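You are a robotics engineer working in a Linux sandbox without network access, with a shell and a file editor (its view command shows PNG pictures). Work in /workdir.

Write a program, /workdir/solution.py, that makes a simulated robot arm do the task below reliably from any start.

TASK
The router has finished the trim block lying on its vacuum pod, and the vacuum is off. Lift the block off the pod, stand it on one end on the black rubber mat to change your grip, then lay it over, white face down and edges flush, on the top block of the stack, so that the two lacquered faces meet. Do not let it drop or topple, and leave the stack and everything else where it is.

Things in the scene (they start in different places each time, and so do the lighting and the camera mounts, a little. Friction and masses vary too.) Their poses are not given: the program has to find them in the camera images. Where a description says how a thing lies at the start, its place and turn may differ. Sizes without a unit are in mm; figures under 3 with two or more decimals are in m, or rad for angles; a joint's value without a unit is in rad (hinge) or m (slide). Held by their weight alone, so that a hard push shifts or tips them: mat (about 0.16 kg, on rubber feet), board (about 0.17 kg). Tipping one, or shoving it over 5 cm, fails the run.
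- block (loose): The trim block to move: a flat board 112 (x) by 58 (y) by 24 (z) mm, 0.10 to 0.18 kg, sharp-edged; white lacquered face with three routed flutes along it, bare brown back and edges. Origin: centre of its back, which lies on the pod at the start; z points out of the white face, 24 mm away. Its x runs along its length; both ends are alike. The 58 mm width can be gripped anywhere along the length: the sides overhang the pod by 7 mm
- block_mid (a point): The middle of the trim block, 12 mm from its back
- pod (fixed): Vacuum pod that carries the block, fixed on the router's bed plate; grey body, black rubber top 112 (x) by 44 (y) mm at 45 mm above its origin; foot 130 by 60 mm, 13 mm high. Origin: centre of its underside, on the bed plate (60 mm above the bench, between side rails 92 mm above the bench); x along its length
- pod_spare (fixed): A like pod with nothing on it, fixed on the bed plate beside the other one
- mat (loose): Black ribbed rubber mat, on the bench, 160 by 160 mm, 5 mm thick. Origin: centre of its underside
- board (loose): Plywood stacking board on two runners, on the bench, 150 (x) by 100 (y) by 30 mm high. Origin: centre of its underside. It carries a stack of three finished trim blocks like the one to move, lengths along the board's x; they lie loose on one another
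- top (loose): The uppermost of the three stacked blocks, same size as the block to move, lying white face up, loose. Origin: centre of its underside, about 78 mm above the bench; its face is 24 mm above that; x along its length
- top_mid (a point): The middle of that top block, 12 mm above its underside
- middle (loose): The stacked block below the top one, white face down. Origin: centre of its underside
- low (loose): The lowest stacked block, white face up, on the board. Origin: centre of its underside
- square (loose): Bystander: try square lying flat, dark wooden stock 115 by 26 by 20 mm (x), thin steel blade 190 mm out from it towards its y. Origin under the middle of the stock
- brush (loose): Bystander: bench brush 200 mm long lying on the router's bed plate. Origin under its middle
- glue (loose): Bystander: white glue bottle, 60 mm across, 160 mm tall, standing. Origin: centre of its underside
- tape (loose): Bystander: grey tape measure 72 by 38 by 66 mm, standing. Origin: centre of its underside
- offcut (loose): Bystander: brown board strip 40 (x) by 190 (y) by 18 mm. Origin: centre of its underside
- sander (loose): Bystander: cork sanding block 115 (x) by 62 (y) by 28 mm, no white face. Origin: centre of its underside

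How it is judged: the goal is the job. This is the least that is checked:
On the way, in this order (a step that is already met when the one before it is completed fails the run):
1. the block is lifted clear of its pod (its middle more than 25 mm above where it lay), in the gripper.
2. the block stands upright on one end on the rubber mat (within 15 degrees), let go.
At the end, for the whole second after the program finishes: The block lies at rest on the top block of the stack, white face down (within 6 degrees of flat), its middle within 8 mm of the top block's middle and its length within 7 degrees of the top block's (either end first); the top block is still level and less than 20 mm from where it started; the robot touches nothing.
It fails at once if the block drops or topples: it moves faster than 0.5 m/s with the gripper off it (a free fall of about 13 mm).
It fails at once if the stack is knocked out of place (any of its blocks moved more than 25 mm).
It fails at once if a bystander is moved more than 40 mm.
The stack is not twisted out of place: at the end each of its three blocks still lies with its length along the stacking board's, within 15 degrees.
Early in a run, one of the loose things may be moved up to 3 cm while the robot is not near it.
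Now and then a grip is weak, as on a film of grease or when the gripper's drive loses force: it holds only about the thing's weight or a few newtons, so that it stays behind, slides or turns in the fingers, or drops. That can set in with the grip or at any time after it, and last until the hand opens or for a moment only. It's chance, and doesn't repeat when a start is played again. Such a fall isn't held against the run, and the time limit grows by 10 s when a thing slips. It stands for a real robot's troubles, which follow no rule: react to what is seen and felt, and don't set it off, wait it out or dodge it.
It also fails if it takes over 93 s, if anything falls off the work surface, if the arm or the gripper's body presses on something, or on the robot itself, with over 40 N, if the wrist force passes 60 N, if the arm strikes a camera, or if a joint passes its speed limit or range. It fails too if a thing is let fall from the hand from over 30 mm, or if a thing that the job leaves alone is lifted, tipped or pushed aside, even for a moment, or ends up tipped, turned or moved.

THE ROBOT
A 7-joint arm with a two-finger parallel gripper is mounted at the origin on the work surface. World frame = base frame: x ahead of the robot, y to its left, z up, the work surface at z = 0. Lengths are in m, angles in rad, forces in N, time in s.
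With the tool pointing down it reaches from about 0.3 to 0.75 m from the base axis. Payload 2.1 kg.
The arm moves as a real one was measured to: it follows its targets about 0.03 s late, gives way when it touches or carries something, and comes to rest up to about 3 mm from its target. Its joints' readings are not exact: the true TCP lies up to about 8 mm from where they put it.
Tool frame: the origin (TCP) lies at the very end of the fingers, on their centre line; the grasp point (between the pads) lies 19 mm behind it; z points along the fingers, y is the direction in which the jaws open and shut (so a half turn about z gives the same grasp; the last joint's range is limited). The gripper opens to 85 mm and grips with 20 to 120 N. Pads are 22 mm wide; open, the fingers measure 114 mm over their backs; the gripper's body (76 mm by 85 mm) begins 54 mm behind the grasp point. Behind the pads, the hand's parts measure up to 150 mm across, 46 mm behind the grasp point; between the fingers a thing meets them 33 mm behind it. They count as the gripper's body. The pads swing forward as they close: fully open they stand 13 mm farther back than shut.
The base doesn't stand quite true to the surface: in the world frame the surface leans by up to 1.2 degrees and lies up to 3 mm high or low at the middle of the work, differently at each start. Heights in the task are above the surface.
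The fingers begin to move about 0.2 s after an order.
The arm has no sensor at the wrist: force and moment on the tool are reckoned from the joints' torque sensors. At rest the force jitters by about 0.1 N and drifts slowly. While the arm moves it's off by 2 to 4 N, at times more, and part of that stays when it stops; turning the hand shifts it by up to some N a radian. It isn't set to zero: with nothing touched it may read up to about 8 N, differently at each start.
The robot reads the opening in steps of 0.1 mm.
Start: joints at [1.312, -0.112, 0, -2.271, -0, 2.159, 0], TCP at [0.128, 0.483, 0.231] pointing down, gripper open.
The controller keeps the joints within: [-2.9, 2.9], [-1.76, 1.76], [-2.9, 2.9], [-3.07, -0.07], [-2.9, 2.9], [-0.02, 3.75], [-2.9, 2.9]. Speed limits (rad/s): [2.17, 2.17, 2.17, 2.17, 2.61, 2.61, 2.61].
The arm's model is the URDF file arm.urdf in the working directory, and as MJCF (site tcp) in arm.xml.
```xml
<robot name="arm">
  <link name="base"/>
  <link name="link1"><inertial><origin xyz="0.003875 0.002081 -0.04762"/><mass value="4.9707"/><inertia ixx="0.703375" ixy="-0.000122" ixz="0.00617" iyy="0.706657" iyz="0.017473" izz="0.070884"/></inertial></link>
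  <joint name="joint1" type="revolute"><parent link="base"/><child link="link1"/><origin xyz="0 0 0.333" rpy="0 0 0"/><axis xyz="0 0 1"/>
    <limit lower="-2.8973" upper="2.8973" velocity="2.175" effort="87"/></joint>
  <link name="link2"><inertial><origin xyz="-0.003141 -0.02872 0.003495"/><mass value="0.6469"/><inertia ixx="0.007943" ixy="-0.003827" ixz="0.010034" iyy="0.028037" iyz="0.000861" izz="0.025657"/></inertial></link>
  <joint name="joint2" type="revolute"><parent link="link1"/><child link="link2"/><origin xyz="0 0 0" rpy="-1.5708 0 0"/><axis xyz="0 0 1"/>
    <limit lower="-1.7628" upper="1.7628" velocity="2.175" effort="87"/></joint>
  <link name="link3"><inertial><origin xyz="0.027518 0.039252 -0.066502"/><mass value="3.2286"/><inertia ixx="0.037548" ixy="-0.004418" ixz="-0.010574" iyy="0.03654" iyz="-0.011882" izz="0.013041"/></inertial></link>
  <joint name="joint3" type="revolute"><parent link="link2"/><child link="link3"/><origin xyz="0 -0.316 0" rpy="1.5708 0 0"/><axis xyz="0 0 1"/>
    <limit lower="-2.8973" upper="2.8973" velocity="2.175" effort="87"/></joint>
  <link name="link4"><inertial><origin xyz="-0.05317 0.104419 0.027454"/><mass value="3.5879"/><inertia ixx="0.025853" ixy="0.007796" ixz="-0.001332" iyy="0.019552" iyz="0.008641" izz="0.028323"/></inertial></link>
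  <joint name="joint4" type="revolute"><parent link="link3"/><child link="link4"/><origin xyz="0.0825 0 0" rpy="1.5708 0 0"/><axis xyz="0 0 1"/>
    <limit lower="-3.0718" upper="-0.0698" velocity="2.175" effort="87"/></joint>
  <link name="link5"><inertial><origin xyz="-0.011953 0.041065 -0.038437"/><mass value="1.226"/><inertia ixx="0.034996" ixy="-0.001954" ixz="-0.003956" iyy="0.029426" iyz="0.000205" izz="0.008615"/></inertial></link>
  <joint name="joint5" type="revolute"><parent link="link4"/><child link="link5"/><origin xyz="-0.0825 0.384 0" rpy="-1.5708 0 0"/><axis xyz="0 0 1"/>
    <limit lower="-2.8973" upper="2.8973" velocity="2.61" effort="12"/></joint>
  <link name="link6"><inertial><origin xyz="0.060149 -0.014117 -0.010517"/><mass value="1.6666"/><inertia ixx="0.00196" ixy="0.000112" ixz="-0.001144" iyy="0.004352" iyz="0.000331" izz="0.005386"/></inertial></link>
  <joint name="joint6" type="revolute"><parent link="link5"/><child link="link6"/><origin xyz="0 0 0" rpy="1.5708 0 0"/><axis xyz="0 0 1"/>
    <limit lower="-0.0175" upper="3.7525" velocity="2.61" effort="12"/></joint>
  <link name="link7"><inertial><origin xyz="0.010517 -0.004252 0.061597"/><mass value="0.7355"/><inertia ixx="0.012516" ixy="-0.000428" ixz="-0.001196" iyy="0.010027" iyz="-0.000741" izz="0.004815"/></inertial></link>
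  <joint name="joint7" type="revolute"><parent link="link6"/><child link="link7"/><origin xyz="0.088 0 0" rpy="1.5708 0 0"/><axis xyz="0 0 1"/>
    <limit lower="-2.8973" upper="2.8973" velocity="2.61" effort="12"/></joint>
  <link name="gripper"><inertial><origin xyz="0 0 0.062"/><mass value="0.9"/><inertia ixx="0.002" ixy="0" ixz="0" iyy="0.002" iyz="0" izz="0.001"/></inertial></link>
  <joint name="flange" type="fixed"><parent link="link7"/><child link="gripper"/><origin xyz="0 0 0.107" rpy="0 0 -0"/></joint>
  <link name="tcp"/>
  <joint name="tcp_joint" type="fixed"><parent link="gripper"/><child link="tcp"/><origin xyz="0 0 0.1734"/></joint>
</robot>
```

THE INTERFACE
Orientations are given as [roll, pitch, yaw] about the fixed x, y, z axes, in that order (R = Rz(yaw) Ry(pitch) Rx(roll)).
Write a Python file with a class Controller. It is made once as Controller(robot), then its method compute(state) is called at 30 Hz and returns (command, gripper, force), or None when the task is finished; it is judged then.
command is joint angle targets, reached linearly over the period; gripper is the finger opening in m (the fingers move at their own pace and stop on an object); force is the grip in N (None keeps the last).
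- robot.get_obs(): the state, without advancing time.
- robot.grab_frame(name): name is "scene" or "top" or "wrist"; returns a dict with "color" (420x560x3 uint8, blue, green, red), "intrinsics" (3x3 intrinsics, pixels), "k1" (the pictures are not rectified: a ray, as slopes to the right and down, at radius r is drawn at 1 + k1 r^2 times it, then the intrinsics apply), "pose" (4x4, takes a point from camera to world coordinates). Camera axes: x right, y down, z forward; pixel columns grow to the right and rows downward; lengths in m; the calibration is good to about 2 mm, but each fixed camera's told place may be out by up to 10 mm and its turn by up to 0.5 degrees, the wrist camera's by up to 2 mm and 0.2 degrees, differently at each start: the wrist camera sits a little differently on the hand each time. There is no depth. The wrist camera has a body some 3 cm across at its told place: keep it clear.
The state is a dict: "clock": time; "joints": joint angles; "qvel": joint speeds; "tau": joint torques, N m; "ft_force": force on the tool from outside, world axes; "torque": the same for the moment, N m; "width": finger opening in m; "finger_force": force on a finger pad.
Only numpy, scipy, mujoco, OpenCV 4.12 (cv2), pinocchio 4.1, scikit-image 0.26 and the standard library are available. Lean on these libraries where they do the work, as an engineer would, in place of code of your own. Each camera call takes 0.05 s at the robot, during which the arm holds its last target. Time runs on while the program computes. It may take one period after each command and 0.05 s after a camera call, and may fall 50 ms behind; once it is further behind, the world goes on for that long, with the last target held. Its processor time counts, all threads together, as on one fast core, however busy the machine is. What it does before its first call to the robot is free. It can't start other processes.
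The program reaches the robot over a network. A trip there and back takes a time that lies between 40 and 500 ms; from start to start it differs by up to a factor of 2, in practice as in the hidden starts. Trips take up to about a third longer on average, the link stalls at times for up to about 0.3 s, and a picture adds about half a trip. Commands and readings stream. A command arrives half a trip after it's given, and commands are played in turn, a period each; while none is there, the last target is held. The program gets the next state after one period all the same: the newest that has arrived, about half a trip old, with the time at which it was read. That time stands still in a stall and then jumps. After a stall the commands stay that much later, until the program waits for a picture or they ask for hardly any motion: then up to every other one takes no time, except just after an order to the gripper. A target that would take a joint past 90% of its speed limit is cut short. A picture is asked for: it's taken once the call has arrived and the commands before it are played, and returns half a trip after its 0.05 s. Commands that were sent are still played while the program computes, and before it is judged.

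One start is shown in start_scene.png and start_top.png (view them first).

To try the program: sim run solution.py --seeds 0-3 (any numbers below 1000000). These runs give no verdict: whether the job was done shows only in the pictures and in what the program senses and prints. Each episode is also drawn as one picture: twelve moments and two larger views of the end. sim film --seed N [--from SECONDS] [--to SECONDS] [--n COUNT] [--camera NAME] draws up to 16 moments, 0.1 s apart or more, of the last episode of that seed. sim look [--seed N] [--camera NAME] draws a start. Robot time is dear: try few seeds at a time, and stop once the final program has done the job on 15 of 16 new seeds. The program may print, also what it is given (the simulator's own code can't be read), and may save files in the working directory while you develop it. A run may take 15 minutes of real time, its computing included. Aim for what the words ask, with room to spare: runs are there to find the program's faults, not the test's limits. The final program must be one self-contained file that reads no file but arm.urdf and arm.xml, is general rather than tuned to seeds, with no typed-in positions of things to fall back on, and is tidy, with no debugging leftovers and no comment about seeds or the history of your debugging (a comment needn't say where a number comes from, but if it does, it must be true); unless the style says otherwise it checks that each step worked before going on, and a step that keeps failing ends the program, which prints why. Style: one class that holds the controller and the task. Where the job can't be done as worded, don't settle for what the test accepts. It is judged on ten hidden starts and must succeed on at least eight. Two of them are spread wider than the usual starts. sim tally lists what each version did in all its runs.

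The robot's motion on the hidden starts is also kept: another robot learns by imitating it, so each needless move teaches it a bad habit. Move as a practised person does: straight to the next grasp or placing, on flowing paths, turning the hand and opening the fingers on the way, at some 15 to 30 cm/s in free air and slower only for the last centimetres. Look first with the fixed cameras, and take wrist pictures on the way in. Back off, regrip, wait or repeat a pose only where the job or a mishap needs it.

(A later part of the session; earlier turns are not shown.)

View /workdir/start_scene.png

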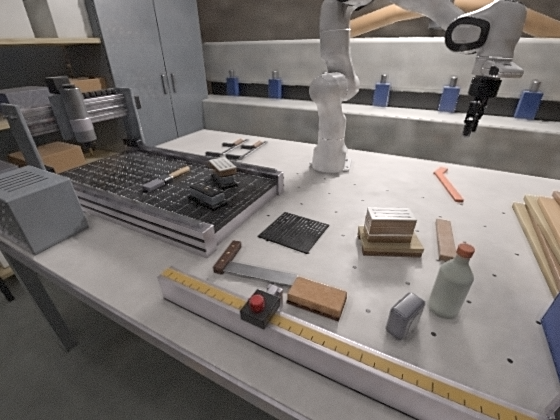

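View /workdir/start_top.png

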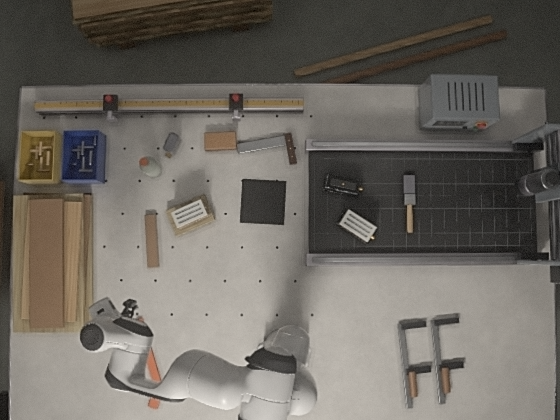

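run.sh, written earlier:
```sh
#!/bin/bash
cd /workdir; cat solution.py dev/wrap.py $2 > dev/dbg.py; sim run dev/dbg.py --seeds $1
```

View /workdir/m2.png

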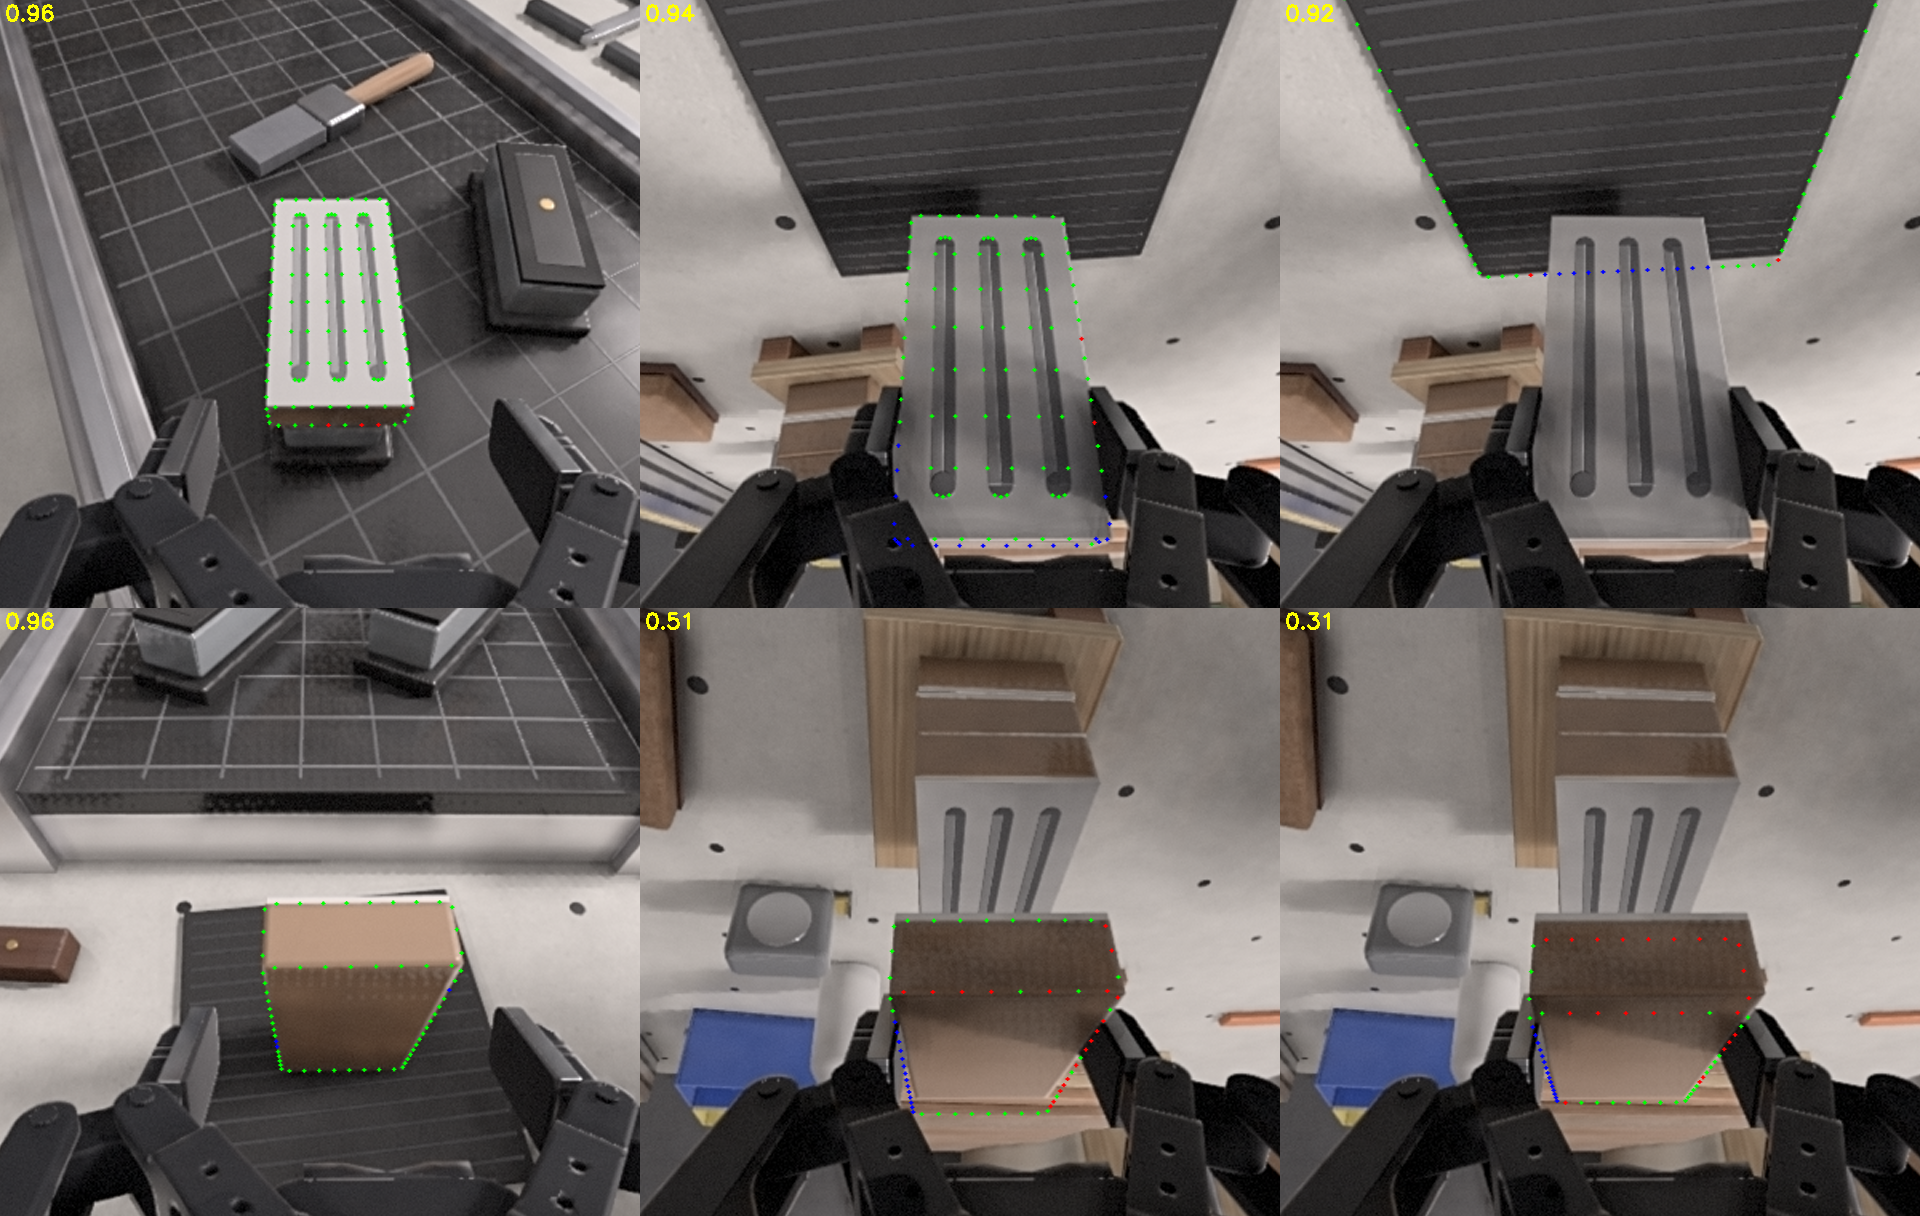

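```bash
cd /workdir; python -c "
import pickle,cv2,numpy as np
L=pickle.load(open('dev/logs/283381.pkl','rb'))
cv2.imwrite('m1.png',np.hstack([cv2.resize(L['fits'][i]['frame']['color'][185:355,220:400],None,fx=5,fy=5,interpolation=cv2.INTER_CUBIC) for i in (3,4)]))"
```

View /workdir/m1.png

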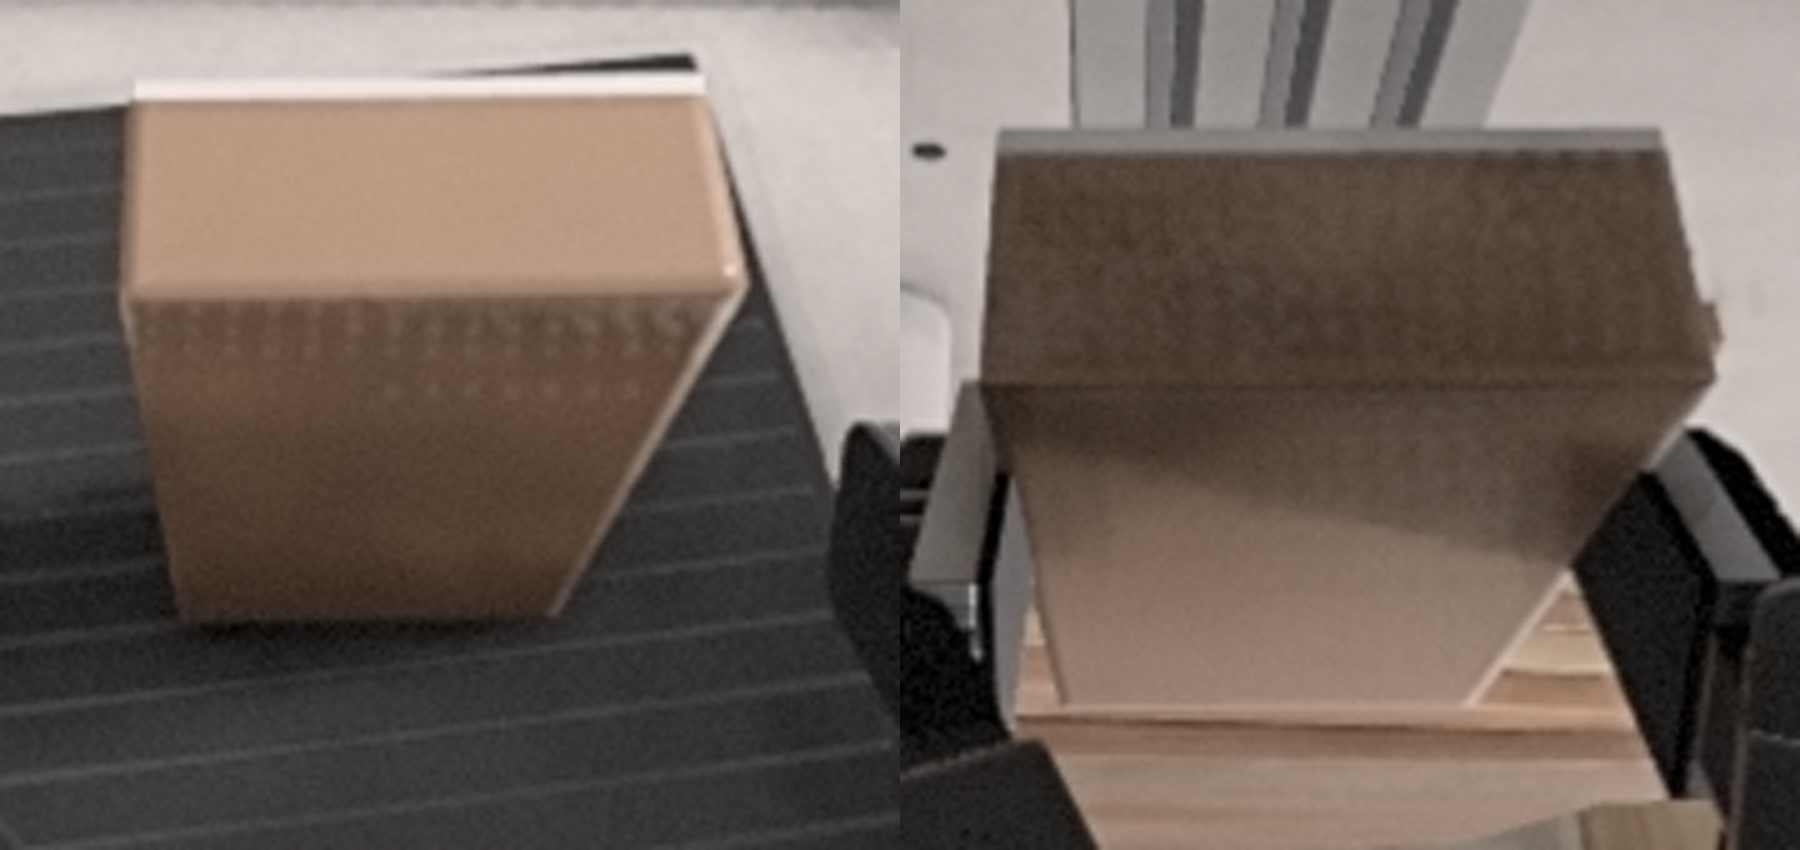

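```bash
cd /workdir; PYTHONPATH=dev python - <<'E'
from ed import *
rep('"""Pixels, outward normals and visibility of a model\'s edge points, for many poses at once."""',
'''"""Pixels, outward normals and weights of a model's edge points, for many poses at once.

    A point weighs less where its edge is foreshortened, and nothing if it does not show.
    """''')
rep('''    normal /= np.hypot(tangent[..., :1], tangent[..., 1:]) + 1e-9
''','''    length = np.hypot(tangent[..., 0], tangent[..., 1]) + 1e-9
''')
rep("    return pixels, normal, seen\n","    return pixels, normal / length[..., None], seen * length / length.max(axis=1, keepdims=True)\n")
between("    # A shrinking random search","def locate_widening",'''    def oddness(steps):
        return 0.015 * ((steps / ranges) ** 2).sum(axis=-1)

    def refine(step):
        """Robust Gauss-Newton steps on the nearest edges, with the guess as a prior."""
        nudges = np.r_[np.zeros((1, 6)), 2e-4 * np.eye(6)]
        for window in (6, 4, 3, 2, 2):
            poses = poses_at(step + nudges)
            pixels, normal, seen = outline(view, model, poses)
            seen = seen[0] * ~hidden(eye, apply(poses[0], model.point), screens)
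            pixels, normal, points, seen = pixels[:, seen > 0], normal[0, seen > 0], model[seen > 0], seen[seen > 0]
            if len(points) < 10:
                return step, 0.0
            offset, merit = nearest_edges(view, points, pixels[0], normal, window)
            slope = ((pixels[1:] - pixels[0]) * normal).sum(axis=2).T / nudges.max()
            weight = seen * merit
            for _ in range(3):
                change = np.linalg.solve(slope.T * weight @ slope + np.diag(4 / ranges ** 2),
                                         slope.T @ (weight * offset) - 4 * step / ranges ** 2)
                miss = offset - slope @ change
                weight = seen * merit / (1 + (3 * miss / window) ** 2)
            step = step + change
        return step, (seen * merit * (np.abs(miss) < 1.2)).sum() / max(seen.sum(), 20)

    # A shrinking random search brings the outline to within a few pixels.
    grain = spread((4, 4, 5), (6, 6, 6))
    count = np.clip(np.prod(np.maximum(1, 2 * ranges / grain)), 128, 8192)
    steps = (qmc.Sobol(6, seed=0).random_base2(round(np.log2(count))) * 2 - 1) * ranges
    scale = view.frame["intrinsics"][0, 0] / np.linalg.norm(guess[:3, 3] - eye)
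    random = np.random.default_rng(0)
    useful = (outline(view, model, poses_at(steps[:32]))[2] > 0).mean(axis=0) > 0.2
    useful = model[useful & ~hidden(eye, apply(guess, model.point), screens)]
    if len(useful) < 10:
        return guess, 0.0
    starts = [np.zeros(6)]
    for reach, points in ((0.003, useful[::2]), (0.002, useful), (0.0013, useful)):
        pixels, normal, seen = outline(view, points, poses_at(steps))
        score = agreement(view, points, pixels, normal, max(1.5, reach * scale))
        best = steps[np.argsort(oddness(steps) - (score * seen).sum(axis=1) / (seen.sum(axis=1) + 8))[:20]]
        starts.append(best[0])
        jitter = random.normal(size=(300, 6)) * np.minimum(grain, ranges) * reach / 0.005
        steps = np.r_[best, np.clip(np.tile(best, (15, 1)) + jitter, -ranges, ranges)]
    step, quality = max(map(refine, starts), key=lambda fit: fit[1] - oddness(fit[0]))
    return poses_at(step[None])[0], quality


''')
save()
E
NEW=1 python dev/show.py 283381; dev/run.sh 0-2
```

```text
block 0.98->0.97 d [ 3.5 -3.1 -0.1] [ 1.4 -0.4  0.4] vs old [-0.1 -0.1 -0. ] 275ms
block 0.95->0.93 d [ 0.3  0.8 -2.3] [-0.4  0.2 -0.1] vs old [ 0.   0.8 -0.4] 78ms
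mat 0.85->0.84 d [-2.  -1.7  2.3] [-0.  -0.4  0.4] vs old [-1.1 13.3  0. ] 50ms
block 0.73->0.96 d [-1.8  7.5 -1.7] [1.2 0.3 0.7] vs old [-0.1  0.5  0.7] 47ms
block 0.47->0.69 d [-0.   2.3  0.3] [ 2.3  0.8 -0.1] vs old [0.1 0.1 0.4] 42ms
block 0.43->0.69 d [-0.1  2.5  0.2] [ 2.4  0.9 -0.1] vs old [ 0.1  0.6 -3.9] 258ms
seed 0: ran (26.09 s, 0.57 s of it while the program computed)
  peaks (forces smoothed over 0.04 s; joint_speed as a share of its limit): {'wrist_N': 6.19, 'joint_speed': 0.65}
  printed:
    log 96ae89
    0.00 approach
       slow 0.35 in approach
       fit block q=0.98 d=[ 3.5 -3.   0.1] r=[ 1.4 -0.4  0.4] at [ 591.5 -284.   117.1] 275ms
    4.81 grip
       slow 0.31 in grip
    6.20 carry
       WEAK True 6.53 11.6 w=0.0578
    The block has slipped out of the hand.
    7.03 release q=[-0.07, 0.54, -0.13, -1.56, -0.28, 1.7, -1.38] gap=50
       WEAK False 7.03 0.0 w=0.0185
    8.03 approach
       fit block q=0.99 d=[-0.9  1.9  0.3] r=[ 0.2 -0.   2. ] at [ 590.6 -282.1  117.4] 52ms
    9.18 grip
    10.44 carry
       fit block q=0.91 d=[ 0.4 -0.1 -1.5] r=[-0.5  0.1 -0.1] at [490.7  -8.8  91. ] 48ms
       fit mat q=0.98 d=[  0.5 -23.9   2.9] r=[-0.1 -0.2  0.3] at [517.  -28.9   5.4] 60ms
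    12.78 put_down
    12.78 descend
       fit block q=0.92 d=[ 0.  -0.1  0.1] r=[0.2 0.  0. ] at [491.2 -32.2  65.2] 44ms
    14.69 release q=[-0.38, 0.35, 0.04, -2.21, 0.78, 2.11, -2.49] gap=28
    15.28 approach
       fit block q=0.94 d=[-1.7  6.3 -4.3] r=[ 1.1 -0.6  0.7] at [489.5 -25.9  60.9] 32ms
    17.53 grip
    18.62 carry
       fit block q=0.75 d=[ 0.9 -0.4 -0.5] r=[ 0.5  0.2 -0.1] at [594.6 194.9 166.5] 44ms
       fit block q=0.81 d=[-2.5 -5.3  6.5] r=[ 0.2 -0.1 -1. ] at [591.9 190.8  96.5] 60ms
    20.93 put_down
    20.93 descend
       fit block q=0.77 d=[0.1 0.2 0.2] r=[ 0.5  0.2 -0.1] at [591.6 191.4 121.7] 32ms
    22.94 release q=[-0.07, 0.52, 0.16, -1.82, 0.69, 2.05, -2.19] gap=21
       fit block q=0.84 d=[ 0.9 -0.6 -0.9] r=[-0.3 -0.7  0.4] at [592.5 190.8 120.8] 48ms
    The block lies face down on the stack.
seed 1: ran (25.2 s, 0.47 s of it while the program computed)
  peaks (forces smoothed over 0.04 s; joint_speed as a share of its limit): {'wrist_N': 6.36, 'joint_speed': 0.65}
  printed:
    log 259c01
    0.00 approach
       slow 0.42 in approach
       fit block q=0.99 d=[ 18.6 -18.6   1. ] r=[0.5 0.1 0.2] at [ 531.6 -341.6  118. ] 255ms
    5.02 grip
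       slow 0.28 in grip
    6.47 carry
       fit block q=0.92 d=[ 1.4  1.8 -2.8] r=[-0.3 -0.1 -0.1] at [472.8 310.7  88.7] 52ms
       fit mat q=0.66 d=[4.4 2.9 1. ] r=[-0.   0.1 -0.3] at [502.9 291.3   3.5] 56ms
    10.07 put_down
    10.07 descend
       fit block q=0.91 d=[-0.1  0.   0. ] r=[ 0. -0. -0.] at [475.6 314.   63.4] 52ms
    11.91 release q=[0.17, 0.57, 0.18, -1.86, 0.59, 2.01, -2.38] gap=64
    12.46 approach
       fit block q=0.84 d=[-5.6  3.9 -0.9] r=[0.6 0.8 0.7] at [470.  317.9  62.4] 44ms
    14.53 grip
    15.71 carry
       fit block q=0.80 d=[ 0.8  2.3 -2.4] r=[0.2 0.3 0.2] at [544.   97.9 169.7] 44ms
       fit block q=0.84 d=[4.2 1.6 1.5] r=[ 0.2 -0.  -1.4] at [547.8 101.   91.5] 60ms
    18.16 put_down
    18.16 descend
       fit block q=0.81 d=[-0.   0.1  0.1] r=[ 0. -0.  0.] at [547.7 100.6 115.1] 28ms
       fit block q=0.78 d=[-0.1  0.   0. ] r=[-0.  -0.2  0.1] at [547.6 100.6 115. ] 39ms
       fit block q=0.77 d=[ 0.1 -0.1  0. ] r=[-0. -0.  0.] at [547.7 100.6 114.9] 36ms
    22.31 release q=[-0.13, 0.64, 0.14, -1.57, 0.33, 1.64, -2.59] gap=17
       fit block q=0.90 d=[ 1.1  0.3 -0.3] r=[-0.2 -0.1  0.1] at [548.7 100.9 114.5] 44ms
    The block lies face down on the stack.
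seed 2: ran (21.93 s, 0.51 s of it while the program computed)
  peaks (forces smoothed over 0.04 s; joint_speed as a share of its limit): {'wrist_N': 6.28, 'joint_speed': 0.6}
  printed:
    log 91afc8
    0.00 approach
       slow 0.32 in approach
       fit block q=0.99 d=[-2.1 -2.4 -6.2] r=[ 1.9 -0.5  0.6] at [ 444.9 -235.4  110.8] 276ms
    4.44 grip
       slow 0.30 in grip
    6.05 carry
       fit block q=0.95 d=[ 0.4  0.5 -1.5] r=[-0.8 -0.7 -0.2] at [489.  299.   89.8] 48ms
       fit mat q=0.75 d=[-0.9  1.2  3.4] r=[ 0.7 -0.6 -0.8] at [516.  278.8   5.9] 52ms
    8.98 put_down
    8.98 descend
       fit block q=0.93 d=[ 0.1 -0.2  0.1] r=[ 0.1  0.1 -0.1] at [487.  299.7  65.8] 48ms
    10.76 release q=[0.13, 0.59, 0.19, -1.83, 0.59, 1.99, -2.41] gap=54
    11.29 approach
       fit block q=0.86 d=[-5.4  3.6 -1.7] r=[0.5 0.3 0.3] at [481.6 303.3  64.2] 28ms
    13.44 grip
    14.54 carry
       fit block q=0.76 d=[ 0.6  0.8 -1.4] r=[-0.2 -0.1 -0.2] at [579.1  63.2 170.3] 32ms
       fit block q=0.78 d=[-0.5  1.4  1.2] r=[ 0.  -0.3 -1. ] at [579.4  69.   91.2] 52ms
    17.04 put_down
    17.04 descend
       fit block q=0.75 d=[ 0.2  0.2 -0.1] r=[-0.1  0.  -0.2] at [579.1  69.  116.6] 40ms
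    18.95 release q=[-0.25, 0.55, 0.14, -1.75, 0.55, 1.87, -2.36] gap=19
       fit block q=0.94 d=[ 0.1  0.3 -1.5] r=[ 0.7 -0.3  0.3] at [579.2  69.3 115.2] 52ms
    The block lies face down on the stack.
seed 0 drawn, picture: /workdir/pics/film_6_0.png
seed 1 drawn, picture: /workdir/pics/film_6_1.png
seed 2 drawn, picture: /workdir/pics/film_6_2.png
3 run
```

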